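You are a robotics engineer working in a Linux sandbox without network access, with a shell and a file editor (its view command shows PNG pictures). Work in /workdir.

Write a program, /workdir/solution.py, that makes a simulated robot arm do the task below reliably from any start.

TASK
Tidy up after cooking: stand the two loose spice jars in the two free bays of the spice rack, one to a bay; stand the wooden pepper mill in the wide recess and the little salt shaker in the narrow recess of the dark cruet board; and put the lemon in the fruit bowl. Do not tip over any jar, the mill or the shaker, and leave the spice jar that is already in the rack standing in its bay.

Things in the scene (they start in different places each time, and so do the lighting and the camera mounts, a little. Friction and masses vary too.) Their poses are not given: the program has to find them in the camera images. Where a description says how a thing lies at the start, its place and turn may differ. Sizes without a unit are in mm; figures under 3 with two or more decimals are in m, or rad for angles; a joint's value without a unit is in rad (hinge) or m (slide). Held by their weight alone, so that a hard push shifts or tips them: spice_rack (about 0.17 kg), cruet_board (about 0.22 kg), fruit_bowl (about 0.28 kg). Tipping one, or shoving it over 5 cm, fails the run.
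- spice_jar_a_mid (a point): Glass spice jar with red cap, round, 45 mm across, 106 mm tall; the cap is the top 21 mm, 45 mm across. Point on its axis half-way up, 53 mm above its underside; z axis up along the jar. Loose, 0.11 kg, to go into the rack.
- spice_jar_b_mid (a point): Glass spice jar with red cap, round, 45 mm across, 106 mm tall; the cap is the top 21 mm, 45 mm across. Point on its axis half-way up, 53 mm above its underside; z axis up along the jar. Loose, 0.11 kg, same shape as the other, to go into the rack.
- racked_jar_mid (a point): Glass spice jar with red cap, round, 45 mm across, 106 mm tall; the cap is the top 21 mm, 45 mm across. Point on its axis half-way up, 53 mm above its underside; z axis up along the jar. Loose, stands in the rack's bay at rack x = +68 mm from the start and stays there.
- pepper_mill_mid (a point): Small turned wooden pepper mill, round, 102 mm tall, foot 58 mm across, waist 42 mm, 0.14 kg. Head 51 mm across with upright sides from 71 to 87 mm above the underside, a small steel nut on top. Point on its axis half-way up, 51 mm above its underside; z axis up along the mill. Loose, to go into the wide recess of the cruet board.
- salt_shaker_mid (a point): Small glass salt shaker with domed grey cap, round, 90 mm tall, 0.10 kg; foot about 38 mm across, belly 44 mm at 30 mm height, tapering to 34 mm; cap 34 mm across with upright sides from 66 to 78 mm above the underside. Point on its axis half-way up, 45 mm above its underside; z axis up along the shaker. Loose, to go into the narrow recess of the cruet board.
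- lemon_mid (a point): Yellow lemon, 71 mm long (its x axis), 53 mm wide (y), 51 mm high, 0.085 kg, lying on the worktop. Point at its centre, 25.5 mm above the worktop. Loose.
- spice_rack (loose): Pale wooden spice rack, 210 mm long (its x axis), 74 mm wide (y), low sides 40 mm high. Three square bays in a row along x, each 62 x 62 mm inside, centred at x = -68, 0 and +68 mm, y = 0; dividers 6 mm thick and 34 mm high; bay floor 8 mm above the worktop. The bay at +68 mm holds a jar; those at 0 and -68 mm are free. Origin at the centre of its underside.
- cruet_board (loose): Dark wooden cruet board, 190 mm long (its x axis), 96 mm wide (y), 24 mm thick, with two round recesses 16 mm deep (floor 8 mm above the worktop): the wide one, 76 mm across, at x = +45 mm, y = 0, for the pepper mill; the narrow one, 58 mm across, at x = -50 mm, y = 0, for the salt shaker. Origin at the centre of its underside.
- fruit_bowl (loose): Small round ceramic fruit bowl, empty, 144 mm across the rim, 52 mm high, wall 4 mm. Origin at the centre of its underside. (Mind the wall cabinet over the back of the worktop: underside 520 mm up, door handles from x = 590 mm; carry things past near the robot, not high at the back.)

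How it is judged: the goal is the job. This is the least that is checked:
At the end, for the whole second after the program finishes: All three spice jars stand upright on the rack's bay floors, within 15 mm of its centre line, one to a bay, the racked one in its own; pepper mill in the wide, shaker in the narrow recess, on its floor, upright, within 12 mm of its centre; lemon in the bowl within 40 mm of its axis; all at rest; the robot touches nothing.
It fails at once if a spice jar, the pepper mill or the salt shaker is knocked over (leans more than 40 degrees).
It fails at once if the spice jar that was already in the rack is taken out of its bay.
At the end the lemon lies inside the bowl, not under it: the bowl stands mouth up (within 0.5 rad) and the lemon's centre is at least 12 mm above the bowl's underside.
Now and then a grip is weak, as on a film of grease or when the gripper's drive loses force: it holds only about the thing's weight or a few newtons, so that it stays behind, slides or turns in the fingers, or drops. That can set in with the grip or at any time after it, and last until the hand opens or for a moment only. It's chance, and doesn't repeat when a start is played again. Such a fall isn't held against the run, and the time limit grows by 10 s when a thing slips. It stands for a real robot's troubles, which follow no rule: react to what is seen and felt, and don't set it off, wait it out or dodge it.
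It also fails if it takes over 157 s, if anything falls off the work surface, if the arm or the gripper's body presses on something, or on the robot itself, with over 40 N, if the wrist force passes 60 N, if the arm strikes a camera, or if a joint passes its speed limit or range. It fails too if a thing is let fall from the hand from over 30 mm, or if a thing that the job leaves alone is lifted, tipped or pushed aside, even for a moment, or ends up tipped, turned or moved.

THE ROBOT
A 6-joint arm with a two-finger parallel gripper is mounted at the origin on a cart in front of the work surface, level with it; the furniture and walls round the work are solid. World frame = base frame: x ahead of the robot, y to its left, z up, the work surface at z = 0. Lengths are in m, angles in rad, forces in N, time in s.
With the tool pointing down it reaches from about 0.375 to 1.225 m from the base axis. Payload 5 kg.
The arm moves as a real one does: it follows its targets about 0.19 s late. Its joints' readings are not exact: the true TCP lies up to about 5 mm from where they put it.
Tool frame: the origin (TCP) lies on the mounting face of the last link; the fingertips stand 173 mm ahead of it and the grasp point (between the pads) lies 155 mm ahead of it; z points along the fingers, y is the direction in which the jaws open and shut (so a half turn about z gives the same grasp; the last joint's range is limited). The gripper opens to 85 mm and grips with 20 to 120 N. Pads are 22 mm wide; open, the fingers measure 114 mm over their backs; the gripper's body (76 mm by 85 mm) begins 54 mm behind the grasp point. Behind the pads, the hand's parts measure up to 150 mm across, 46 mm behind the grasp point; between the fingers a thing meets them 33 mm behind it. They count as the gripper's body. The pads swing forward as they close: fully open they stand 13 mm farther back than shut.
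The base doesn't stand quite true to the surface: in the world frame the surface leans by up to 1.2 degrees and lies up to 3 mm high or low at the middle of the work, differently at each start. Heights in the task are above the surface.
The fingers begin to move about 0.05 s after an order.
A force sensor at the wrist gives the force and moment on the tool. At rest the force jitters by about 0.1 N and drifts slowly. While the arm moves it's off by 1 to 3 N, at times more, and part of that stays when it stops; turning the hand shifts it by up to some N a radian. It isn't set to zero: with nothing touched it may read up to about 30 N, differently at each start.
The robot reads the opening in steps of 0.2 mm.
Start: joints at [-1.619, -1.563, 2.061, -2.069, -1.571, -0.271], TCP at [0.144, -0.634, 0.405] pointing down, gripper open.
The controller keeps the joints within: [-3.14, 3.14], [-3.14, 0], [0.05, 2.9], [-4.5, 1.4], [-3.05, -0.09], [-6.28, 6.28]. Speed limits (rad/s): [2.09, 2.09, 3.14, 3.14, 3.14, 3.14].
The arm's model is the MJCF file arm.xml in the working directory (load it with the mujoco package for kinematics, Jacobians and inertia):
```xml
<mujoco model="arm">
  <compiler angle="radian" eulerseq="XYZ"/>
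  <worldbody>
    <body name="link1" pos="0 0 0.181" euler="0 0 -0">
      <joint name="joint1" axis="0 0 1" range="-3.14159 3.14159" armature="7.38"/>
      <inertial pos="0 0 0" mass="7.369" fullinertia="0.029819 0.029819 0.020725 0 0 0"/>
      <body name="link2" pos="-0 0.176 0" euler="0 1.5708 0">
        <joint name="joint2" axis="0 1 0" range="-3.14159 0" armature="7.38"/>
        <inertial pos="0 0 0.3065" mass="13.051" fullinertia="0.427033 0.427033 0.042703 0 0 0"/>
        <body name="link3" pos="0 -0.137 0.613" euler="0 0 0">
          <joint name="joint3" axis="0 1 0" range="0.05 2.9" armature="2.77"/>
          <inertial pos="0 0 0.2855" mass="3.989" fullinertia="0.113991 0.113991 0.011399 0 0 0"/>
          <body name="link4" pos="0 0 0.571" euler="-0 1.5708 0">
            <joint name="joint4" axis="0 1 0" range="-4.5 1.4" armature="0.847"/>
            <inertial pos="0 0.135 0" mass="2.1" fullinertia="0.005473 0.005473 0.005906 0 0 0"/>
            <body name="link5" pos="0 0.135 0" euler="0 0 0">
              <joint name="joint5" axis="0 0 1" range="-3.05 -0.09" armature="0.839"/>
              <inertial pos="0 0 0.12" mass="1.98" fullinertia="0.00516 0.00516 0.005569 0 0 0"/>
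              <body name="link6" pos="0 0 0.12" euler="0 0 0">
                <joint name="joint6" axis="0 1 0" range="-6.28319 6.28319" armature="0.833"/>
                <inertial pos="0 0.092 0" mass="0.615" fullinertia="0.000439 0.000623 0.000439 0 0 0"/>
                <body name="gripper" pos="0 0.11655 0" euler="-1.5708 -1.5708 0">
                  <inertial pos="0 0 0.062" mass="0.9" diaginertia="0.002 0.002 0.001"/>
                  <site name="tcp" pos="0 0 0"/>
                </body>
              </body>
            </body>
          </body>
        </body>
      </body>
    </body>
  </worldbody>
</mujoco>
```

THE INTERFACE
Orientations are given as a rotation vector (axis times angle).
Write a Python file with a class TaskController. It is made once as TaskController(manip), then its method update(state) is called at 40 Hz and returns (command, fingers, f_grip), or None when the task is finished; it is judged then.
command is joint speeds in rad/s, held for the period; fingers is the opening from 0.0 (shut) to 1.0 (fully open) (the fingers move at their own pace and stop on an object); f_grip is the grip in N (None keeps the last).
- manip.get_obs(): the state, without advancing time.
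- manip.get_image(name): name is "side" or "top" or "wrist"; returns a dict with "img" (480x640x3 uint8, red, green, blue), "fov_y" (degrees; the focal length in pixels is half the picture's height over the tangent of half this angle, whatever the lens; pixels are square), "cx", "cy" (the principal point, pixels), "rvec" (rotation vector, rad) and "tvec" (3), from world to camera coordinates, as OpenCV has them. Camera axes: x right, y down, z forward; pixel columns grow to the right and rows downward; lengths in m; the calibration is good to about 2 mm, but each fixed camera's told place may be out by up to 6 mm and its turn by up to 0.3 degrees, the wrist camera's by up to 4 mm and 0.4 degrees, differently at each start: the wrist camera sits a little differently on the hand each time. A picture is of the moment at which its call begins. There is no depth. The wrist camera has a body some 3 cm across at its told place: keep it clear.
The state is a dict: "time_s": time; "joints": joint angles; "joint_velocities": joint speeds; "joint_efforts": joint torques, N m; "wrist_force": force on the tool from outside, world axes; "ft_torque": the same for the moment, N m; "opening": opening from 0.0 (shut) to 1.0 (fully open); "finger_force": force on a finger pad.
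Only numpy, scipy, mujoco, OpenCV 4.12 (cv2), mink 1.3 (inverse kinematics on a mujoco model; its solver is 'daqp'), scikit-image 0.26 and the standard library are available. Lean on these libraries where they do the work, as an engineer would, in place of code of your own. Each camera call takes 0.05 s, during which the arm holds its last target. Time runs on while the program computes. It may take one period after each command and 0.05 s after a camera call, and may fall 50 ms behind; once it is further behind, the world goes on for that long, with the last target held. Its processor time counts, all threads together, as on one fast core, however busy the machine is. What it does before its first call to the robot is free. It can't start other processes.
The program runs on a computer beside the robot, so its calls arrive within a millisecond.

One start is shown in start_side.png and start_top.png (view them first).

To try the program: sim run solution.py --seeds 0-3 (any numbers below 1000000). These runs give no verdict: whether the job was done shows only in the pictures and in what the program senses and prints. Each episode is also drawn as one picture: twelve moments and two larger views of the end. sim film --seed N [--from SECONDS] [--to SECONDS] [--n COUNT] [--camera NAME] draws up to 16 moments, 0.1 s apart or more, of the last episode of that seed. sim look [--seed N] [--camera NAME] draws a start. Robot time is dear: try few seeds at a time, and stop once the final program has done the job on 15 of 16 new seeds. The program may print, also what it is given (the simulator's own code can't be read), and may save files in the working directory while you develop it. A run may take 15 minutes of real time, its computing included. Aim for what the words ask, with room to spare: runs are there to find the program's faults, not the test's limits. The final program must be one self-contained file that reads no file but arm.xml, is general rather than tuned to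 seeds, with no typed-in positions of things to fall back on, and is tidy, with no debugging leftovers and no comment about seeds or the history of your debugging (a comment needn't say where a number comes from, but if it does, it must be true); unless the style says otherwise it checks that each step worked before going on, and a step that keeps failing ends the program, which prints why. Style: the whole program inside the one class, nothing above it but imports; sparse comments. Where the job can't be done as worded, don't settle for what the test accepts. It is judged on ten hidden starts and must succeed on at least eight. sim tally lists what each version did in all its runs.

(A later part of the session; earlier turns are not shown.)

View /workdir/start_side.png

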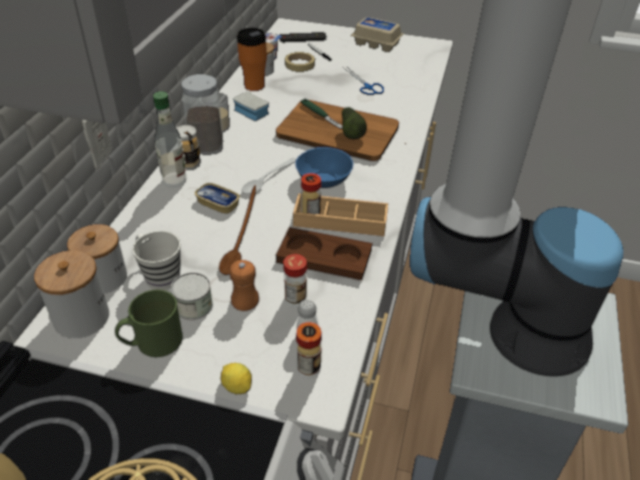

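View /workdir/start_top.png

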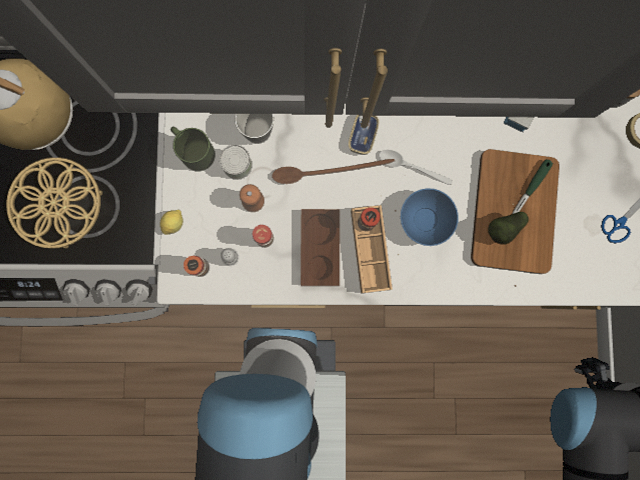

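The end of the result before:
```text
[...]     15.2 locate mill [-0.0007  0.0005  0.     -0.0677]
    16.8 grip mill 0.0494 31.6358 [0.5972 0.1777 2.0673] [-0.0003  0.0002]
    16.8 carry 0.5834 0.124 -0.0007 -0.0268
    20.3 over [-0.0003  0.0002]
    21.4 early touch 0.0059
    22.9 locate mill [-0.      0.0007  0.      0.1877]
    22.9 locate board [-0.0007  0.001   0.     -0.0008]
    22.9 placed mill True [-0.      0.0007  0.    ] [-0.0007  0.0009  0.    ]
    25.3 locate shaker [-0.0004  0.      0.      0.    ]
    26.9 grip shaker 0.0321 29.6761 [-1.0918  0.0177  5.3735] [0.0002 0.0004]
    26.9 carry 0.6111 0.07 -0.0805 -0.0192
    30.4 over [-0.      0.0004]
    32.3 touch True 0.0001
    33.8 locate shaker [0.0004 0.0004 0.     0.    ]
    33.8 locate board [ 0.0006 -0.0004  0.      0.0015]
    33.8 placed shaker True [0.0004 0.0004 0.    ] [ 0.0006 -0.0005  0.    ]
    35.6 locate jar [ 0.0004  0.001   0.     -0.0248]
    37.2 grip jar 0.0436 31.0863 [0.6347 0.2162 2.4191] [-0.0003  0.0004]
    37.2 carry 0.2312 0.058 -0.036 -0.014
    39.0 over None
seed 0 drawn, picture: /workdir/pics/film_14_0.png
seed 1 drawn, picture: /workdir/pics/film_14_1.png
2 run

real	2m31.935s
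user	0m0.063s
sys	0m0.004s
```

View /workdir/pics/film_14_0.png

```bash
cd /workdir; ls data; sim film --seed 1 --from 37 --to 39.9 --n 16 --camera wrist;  sim film --seed 1 --from 37 --to 39.9 --n 16 --camera side; cat > lg.py <<'E'
import pickle,sys,numpy as np
np.set_printoptions(precision=4,suppress=True,linewidth=200)
S,L=pickle.load(open(f'data/r{sys.argv[1]}.pkl','rb'))
a,b=float(sys.argv[2]),float(sys.argv[3]);k=int(sys.argv[4]) if len(sys.argv)>4 else 1
L=[l for l in L if a<=l[0]['time_s']<=b];f0=L[0][0]['wrist_force']
for st,g,f in L[::k]: print('%.3f'%st['time_s'],g,'%.2f %.4f %.1f'%(f,st['opening']*.085,st['finger_force']),np.round(st['wrist_force']-f0,1))
E
python lg.py -0.05779 16.2 22.2 3; python lg.py -0.05779 56.6 58 2
```

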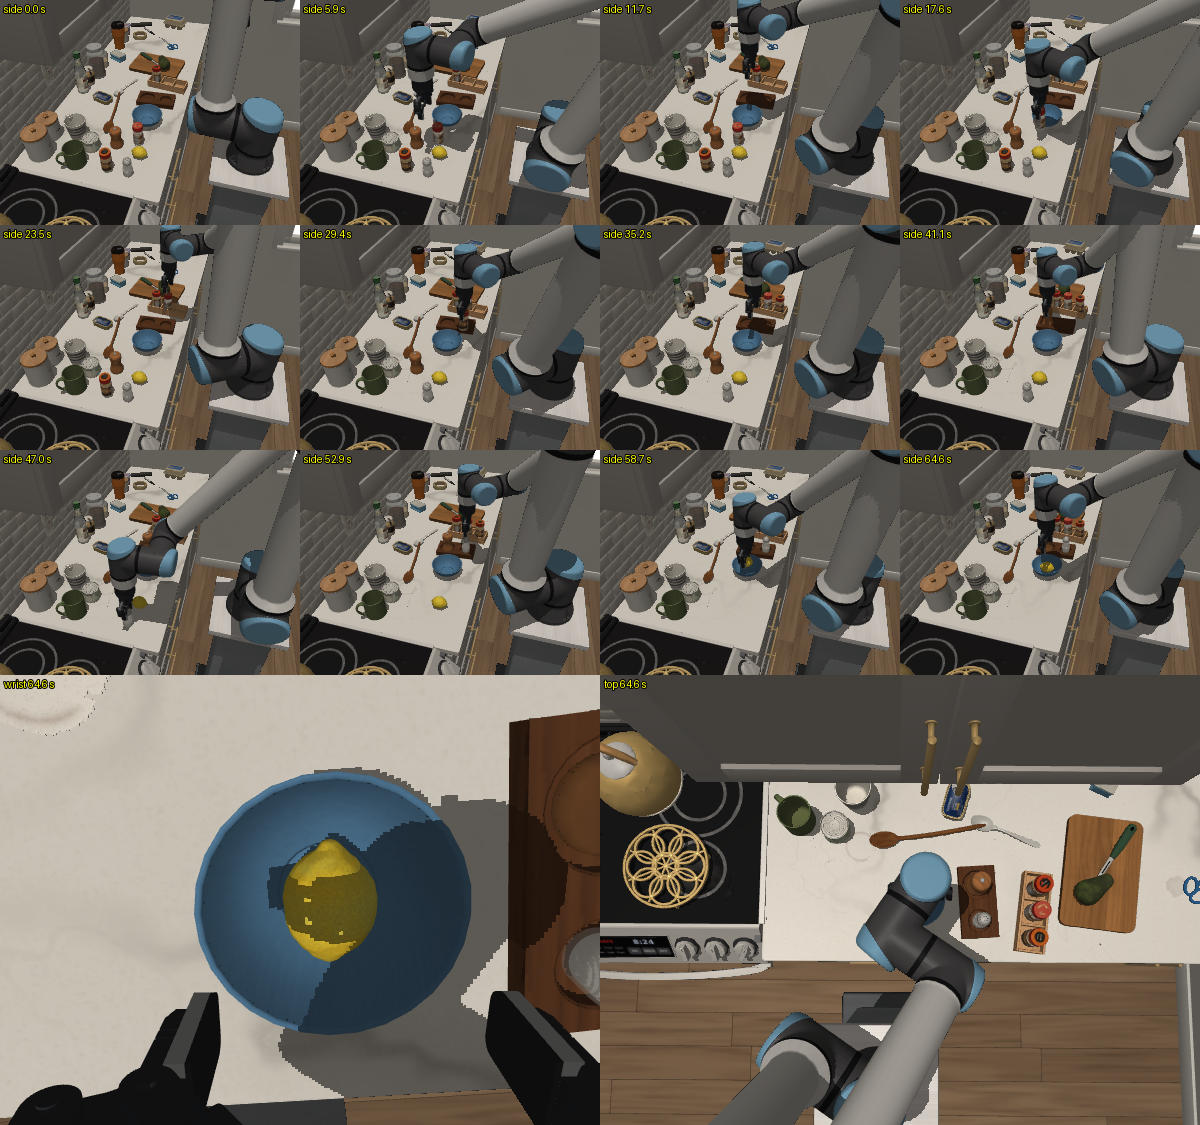

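```text
r-0.05779.pkl
s0.pkl
s1.pkl
s2.pkl
s3.pkl
s4.pkl
s5.pkl
s6.pkl
s7.pkl
w0.pkl
w2.pkl
w4.pkl
w6.pkl
picture: /workdir/pics/part_0_1.png
picture: /workdir/pics/part_1_1.png
16.200 [ 0.4768  0.0377  0.086   0.     -0.    ] 0.84 0.0709 0.0 [0. 0. 0.]
16.275 [ 0.4768  0.0377  0.086   0.     -0.    ] 0.84 0.0709 0.0 [0.3 0.1 0.9]
16.350 [ 0.4768  0.0377  0.086   0.     -0.    ] 0.84 0.0709 0.0 [0.1 0.3 1.4]
16.425 [ 0.4768  0.0377  0.086   0.     -0.    ] 0.84 0.0709 0.0 [-0.3  0.3  1.4]
16.500 [ 0.4768  0.0377  0.086   0.     -0.    ] 0.84 0.0709 0.0 [0.2 0.7 1.3]
16.575 [ 0.4768  0.0377  0.086   0.     -0.    ] 0.00 0.0709 0.0 [0.1 0.7 1.3]
16.650 [ 0.4768  0.0377  0.086   0.     -0.    ] 0.00 0.0617 0.0 [0.1 0.7 1.4]
16.725 [ 0.4768  0.0377  0.086   0.     -0.    ] 0.00 0.0506 0.0 [0.2 0.8 1.3]
16.800 [ 0.4768  0.0377  0.086   0.     -0.    ] 0.00 0.0436 30.3 [-0.1  0.7  3.6]
16.925 [ 0.4768  0.0377  0.0862  0.     -0.    ] 0.00 0.0436 30.3 [-0.1  0.9  3.8]
17.000 [ 0.4768  0.0377  0.0896  0.     -0.    ] 0.00 0.0436 30.3 [-0.1  0.7  3.3]
17.075 [ 0.4768  0.0377  0.098   0.     -0.    ] 0.00 0.0436 30.6 [ 0.3  0.5 -0.1]
17.150 [ 0.4768  0.0377  0.1116  0.     -0.    ] 0.00 0.0436 30.7 [-0.3  1.2  0. ]
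17.225 [ 0.4767  0.0371  0.1292 -0.0002 -0.    ] 0.00 0.0436 30.7 [ 0.4  0.2 -1.6]
17.300 [ 0.476   0.0272  0.1437 -0.003  -0.    ] 0.00 0.0436 30.7 [-1.5  1.5 -0.9]
17.375 [ 0.475   0.0132  0.1548 -0.0071 -0.    ] 0.00 0.0436 30.7 [-0.1  1.6 -1.5]
17.450 [ 0.4737 -0.0049  0.156  -0.0123 -0.    ] 0.00 0.0436 30.7 [-0.3  1.8 -0.6]
17.525 [ 0.4724 -0.0235  0.156  -0.0176 -0.    ] 0.00 0.0436 30.7 [ 0.5  3.9 -0.6]
17.600 [ 0.4711 -0.042   0.156  -0.023  -0.    ] 0.00 0.0436 30.7 [ 0.2  2.4 -0.7]
17.675 [ 0.4697 -0.0606  0.156  -0.0283 -0.    ] 0.00 0.0436 30.7 [-1.4  3.   0.5]
17.750 [ 0.4684 -0.0791  0.156  -0.0336 -0.    ] 0.00 0.0436 30.7 [-0.2  0.5  0.1]
17.825 [ 0.4671 -0.0977  0.156  -0.039  -0.    ] 0.00 0.0436 30.7 [1.2 0.5 0.7]
17.900 [ 0.4658 -0.1162  0.156  -0.0443 -0.    ] 0.00 0.0436 30.7 [ 0.5  2.4 -0.2]
17.975 [ 0.4644 -0.1348  0.156  -0.0497 -0.    ] 0.00 0.0436 30.7 [-1.   2.4  1.3]
18.050 [ 0.4631 -0.1534  0.156  -0.055  -0.    ] 0.00 0.0436 30.7 [-1.   0.5  0.7]
18.125 [ 0.4618 -0.1719  0.156  -0.0604 -0.    ] 0.00 0.0436 30.7 [-0.6  0.4 -0.5]
18.200 [ 0.4604 -0.1905  0.156  -0.0657 -0.    ] 0.00 0.0436 30.7 [-0.8 -1.6 -1.4]
18.275 [ 0.4591 -0.209   0.156  -0.0711 -0.    ] 0.00 0.0436 30.7 [0.1 0.2 0.6]
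18.350 [ 0.458  -0.2251  0.15   -0.0757 -0.    ] 0.00 0.0436 30.7 [1.  0.8 1.9]
18.425 [ 0.457  -0.2383  0.1369 -0.0795 -0.    ] 0.00 0.0436 30.7 [-1.4  1.1  2.5]
18.500 [ 0.4559 -0.2538  0.1284 -0.084  -0.    ] 0.00 0.0436 30.7 [-0.7 -0.4  0.7]
18.575 [ 0.4546 -0.2723  0.128  -0.0893 -0.    ] 0.00 0.0436 30.7 [-1.2  1.6  0.7]
18.650 [ 0.4533 -0.2908  0.128  -0.0946 -0.    ] 0.00 0.0436 30.7 [-0.7  1.9 -2.3]
18.725 [ 0.452  -0.3088  0.1298 -0.0998 -0.    ] 0.00 0.0436 30.7 [ 0.4  1.5 -0.2]
18.800 [ 0.451  -0.3229  0.1408 -0.1039 -0.    ] 0.00 0.0436 30.7 [0.1 2.8 0.5]
18.875 [ 0.4497 -0.3402  0.144  -0.1088 -0.    ] 0.00 0.0436 30.7 [-0.1  2.8 -1.3]
18.950 [ 0.4484 -0.3588  0.144  -0.1142 -0.    ] 0.00 0.0436 30.7 [ 0.4  2.4 -0.2]
19.025 [ 0.4471 -0.3771  0.144  -0.1195 -0.    ] 0.00 0.0436 30.7 [-0.8  0.2  0.4]
19.100 [ 0.446  -0.3923  0.144  -0.1238 -0.    ] 0.00 0.0436 30.7 [-0.5  0.1  0.8]
19.175 [ 0.4453 -0.4024  0.144  -0.1268 -0.    ] 0.00 0.0436 30.7 [-0.7  0.4  1.6]
19.250 [ 0.4449 -0.4075  0.144  -0.1282 -0.    ] 0.00 0.0436 30.7 [-2.5 -0.4  0.6]
19.325 [ 0.4449 -0.4082  0.144  -0.1284 -0.    ] 0.00 0.0436 30.7 [ 0.2 -1.4 -0.4]
19.400 [ 0.4449 -0.4082  0.144  -0.1284 -0.    ] 0.00 0.0436 30.7 [-0.  -1.  -1.2]
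19.475 [ 0.4449 -0.4082  0.144  -0.1284 -0.    ] 0.00 0.0436 30.7 [-0.4 -0.2 -0.1]
19.550 [ 0.4449 -0.4082  0.144  -0.1284 -0.    ] 0.00 0.0436 30.7 [ 0.2  0.3 -0.1]
19.625 [ 0.4449 -0.4082  0.144  -0.1284 -0.    ] 0.00 0.0436 30.7 [0.3 1.1 0.3]
19.750 [ 0.4449 -0.4082  0.1436 -0.1284 -0.    ] 0.00 0.0436 30.7 [-0.   0.7  0.4]
19.825 [ 0.4449 -0.4082  0.1407 -0.1284 -0.    ] 0.00 0.0436 30.7 [-0.   0.8  0.4]
19.900 [ 0.4449 -0.4082  0.135  -0.1284 -0.    ] 0.00 0.0436 30.7 [-0.5  0.6  0.8]
19.975 [ 0.4449 -0.4082  0.1282 -0.1284 -0.    ] 0.00 0.0436 30.7 [0.2 0.1 0.9]
20.050 [ 0.4449 -0.4082  0.1215 -0.1284 -0.    ] 0.00 0.0436 30.7 [-0.1  0.  -0.1]
20.125 [ 0.4449 -0.4082  0.1147 -0.1284 -0.    ] 0.00 0.0436 30.7 [ 0.4 -0.1  0.7]
20.200 [ 0.4449 -0.4082  0.108  -0.1284 -0.    ] 0.00 0.0436 30.7 [-0.1  0.2  1. ]
20.275 [ 0.4449 -0.4082  0.1023 -0.1284 -0.    ] 0.00 0.0436 30.7 [ 0.7 -0.3  0.2]
20.350 [ 0.4449 -0.4082  0.0994 -0.1284 -0.    ] 0.00 0.0436 30.7 [-0.3  0.6 -0.1]
20.425 [ 0.4449 -0.4082  0.099  -0.1284 -0.    ] 0.00 0.0436 30.7 [ 0.2  1.1 -0.1]
20.500 [ 0.4449 -0.4082  0.099  -0.1284 -0.    ] 0.00 0.0436 30.7 [-0.4  0.4 -0.4]
20.575 [ 0.4449 -0.4082  0.099  -0.1284 -0.    ] 0.00 0.0436 30.7 [0.4 0.6 0. ]
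20.650 [ 0.4449 -0.4082  0.099  -0.1284 -0.    ] 0.00 0.0436 30.7 [ 0.4  0.6 -0. ]
20.725 [ 0.4449 -0.4082  0.099  -0.1284 -0.    ] 0.00 0.0436 30.7 [-0.   0.8 -0.2]
20.800 [ 0.4449 -0.4082  0.099  -0.1284 -0.    ] 0.00 0.0436 30.7 [0.2 0.6 0.4]
20.875 [ 0.4449 -0.4082  0.0986 -0.1284 -0.    ] 0.00 0.0436 30.7 [0.3 0.5 0.4]
20.950 [ 0.4449 -0.4082  0.0978 -0.1284 -0.    ] 0.00 0.0436 30.7 [0.1 0.8 0.5]
21.025 [ 0.4449 -0.4082  0.0969 -0.1284 -0.    ] 0.00 0.0436 30.7 [-0.   0.9  0.5]
21.100 [ 0.4449 -0.4082  0.096  -0.1284 -0.    ] 0.00 0.0436 30.7 [0.3 0.8 0.6]
21.175 [ 0.4449 -0.4082  0.0951 -0.1284 -0.    ] 0.00 0.0436 30.7 [0.1 0.5 0.6]
21.250 [ 0.4449 -0.4082  0.0942 -0.1284 -0.    ] 0.00 0.0436 30.7 [0.6 0.7 0.6]
21.325 [ 0.4449 -0.4082  0.0933 -0.1284 -0.    ] 0.00 0.0436 30.7 [0.2 0.6 0.3]
21.400 [ 0.4449 -0.4082  0.0924 -0.1284 -0.    ] 0.00 0.0436 30.7 [0.2 1.3 0.4]
21.475 [ 0.4449 -0.4083  0.0944 -0.1284 -0.0001] 0.00 0.0436 31.6 [-0.4  3.1 15.6]
21.550 [ 0.4449 -0.4083  0.0944 -0.1284 -0.0001] 0.00 0.0436 31.6 [-1.   2.9 14. ]
21.625 [ 0.4449 -0.4083  0.0944 -0.1284 -0.0001] 0.00 0.0436 31.0 [-0.2  0.   6.2]
21.700 [ 0.4449 -0.4083  0.0944 -0.1284 -0.0001] 0.00 0.0436 30.9 [-0.  -0.   4.1]
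21.775 [ 0.4449 -0.4083  0.0944 -0.1284 -0.0001] 0.72 0.0436 30.8 [0.3 0.3 3.3]
21.850 [ 0.4449 -0.4083  0.0944 -0.1284 -0.0001] 0.72 0.0494 0.0 [0.5 0.9 1.8]
21.925 [ 0.4449 -0.4083  0.0944 -0.1284 -0.0001] 0.72 0.0601 0.0 [0.1 0.9 1.7]
22.000 [ 0.4449 -0.4083  0.0944 -0.1284 -0.0001] 0.72 0.0617 0.0 [0.1 0.8 1.6]
22.075 [ 0.4449 -0.4083  0.0945 -0.1284 -0.0001] 0.72 0.0617 0.0 [0.1 0.8 1.4]
22.150 [ 0.4449 -0.4083  0.0976 -0.1284 -0.0001] 0.72 0.0617 0.0 [0.  0.9 1.3]
56.600 [ 0.449   0.113   0.026  -0.0695 -0.    ] 0.93 0.0790 0.0 [0. 0. 0.]
56.650 [ 0.449   0.113   0.026  -0.0695 -0.    ] 0.93 0.0790 0.0 [0.3 1.2 0.8]
56.700 [ 0.449   0.113   0.026  -0.0695 -0.    ] 0.93 0.0790 0.0 [-0.1  0.   1.2]
56.750 [ 0.449   0.113   0.026  -0.0695 -0.    ] 0.93 0.0790 0.0 [ 0.  -1.   1.6]
56.800 [ 0.449   0.113   0.026  -0.0695 -0.    ] 0.93 0.0790 0.0 [-0.7 -1.1  1.2]
56.850 [ 0.449   0.113   0.026  -0.0695 -0.    ] 0.93 0.0790 0.0 [-0.6 -0.7  1.2]
56.900 [ 0.449   0.113   0.026  -0.0695 -0.    ] 0.93 0.0790 0.0 [-0.5 -0.3  1.9]
56.950 [ 0.449   0.113   0.026  -0.0695 -0.    ] 0.93 0.0790 0.0 [-1.  -0.2  1.6]
57.000 [ 0.449   0.113   0.026  -0.0695 -0.    ] 0.93 0.0790 0.0 [-1.1 -0.3  1.8]
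57.050 [ 0.449   0.113   0.026  -0.0695 -0.    ] 0.00 0.0790 0.0 [-0.8 -0.2  1.6]
57.100 [ 0.449   0.113   0.026  -0.0695 -0.    ] 0.00 0.0766 0.0 [-0.6 -0.2  1.3]
57.150 [ 0.449   0.113   0.026  -0.0695 -0.    ] 0.00 0.0699 0.0 [-0.7 -0.2  1.5]
57.200 [ 0.449   0.113   0.026  -0.0695 -0.    ] 0.00 0.0629 0.0 [-0.7 -0.2  1.7]
57.250 [ 0.449   0.113   0.026  -0.0695 -0.    ] 0.00 0.0557 0.0 [-0.6 -0.3  1.5]
57.300 [ 0.449   0.113   0.026  -0.0695 -0.    ] 0.00 0.0503 27.6 [-8.1 -1.5 23.3]
57.350 [ 0.449   0.113   0.026  -0.0695 -0.    ] 0.00 0.0501 27.9 [-8.9 -0.4 19.5]
57.450 [ 0.449   0.113   0.0262 -0.0695 -0.    ] 0.00 0.0501 28.1 [-8.2 -0.2 18.5]
57.500 [ 0.449   0.113   0.0279 -0.0695 -0.    ] 0.00 0.0501 28.1 [-8.3 -0.3 18. ]
57.550 [ 0.449   0.113   0.0318 -0.0695 -0.    ] 0.00 0.0501 28.8 [-6.5 -0.4 14.5]
57.600 [ 0.449   0.113   0.038  -0.0695 -0.    ] 0.00 0.0499 31.2 [-0.8 -0.3 -0.1]
57.650 [ 0.449   0.1126  0.046  -0.0695 -0.    ] 0.00 0.0499 31.2 [-1.3 -0.4 -0.3]
57.700 [ 0.4499  0.1059  0.05   -0.0695 -0.    ] 0.00 0.0499 31.2 [-2.   0.1 -0.8]
57.750 [ 0.4514  0.0938  0.05   -0.0695 -0.    ] 0.00 0.0499 31.2 [-1.3  0.9  0. ]
57.800 [ 0.4528  0.0821  0.052  -0.0695 -0.    ] 0.00 0.0499 31.2 [-1.5  1.3  2.2]
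57.850 [ 0.454   0.0727  0.0594 -0.0695 -0.    ] 0.00 0.0499 31.2 [-1.2  0.2  1.4]
57.900 [ 0.4551  0.064   0.0681 -0.0695 -0.    ] 0.00 0.0499 31.2 [-0.3 -0.4 -0.6]
57.950 [ 0.4561  0.0553  0.0769 -0.0695 -0.    ] 0.00 0.0499 31.3 [-0.9 -0.3 -0.4]
58.000 [ 0.4572  0.0466  0.0857 -0.0695 -0.    ] 0.00 0.0499 31.3 [0.  1.2 1.2]
```

View /workdir/pics/part_0_1.png

View /workdir/pics/part_1_1.png

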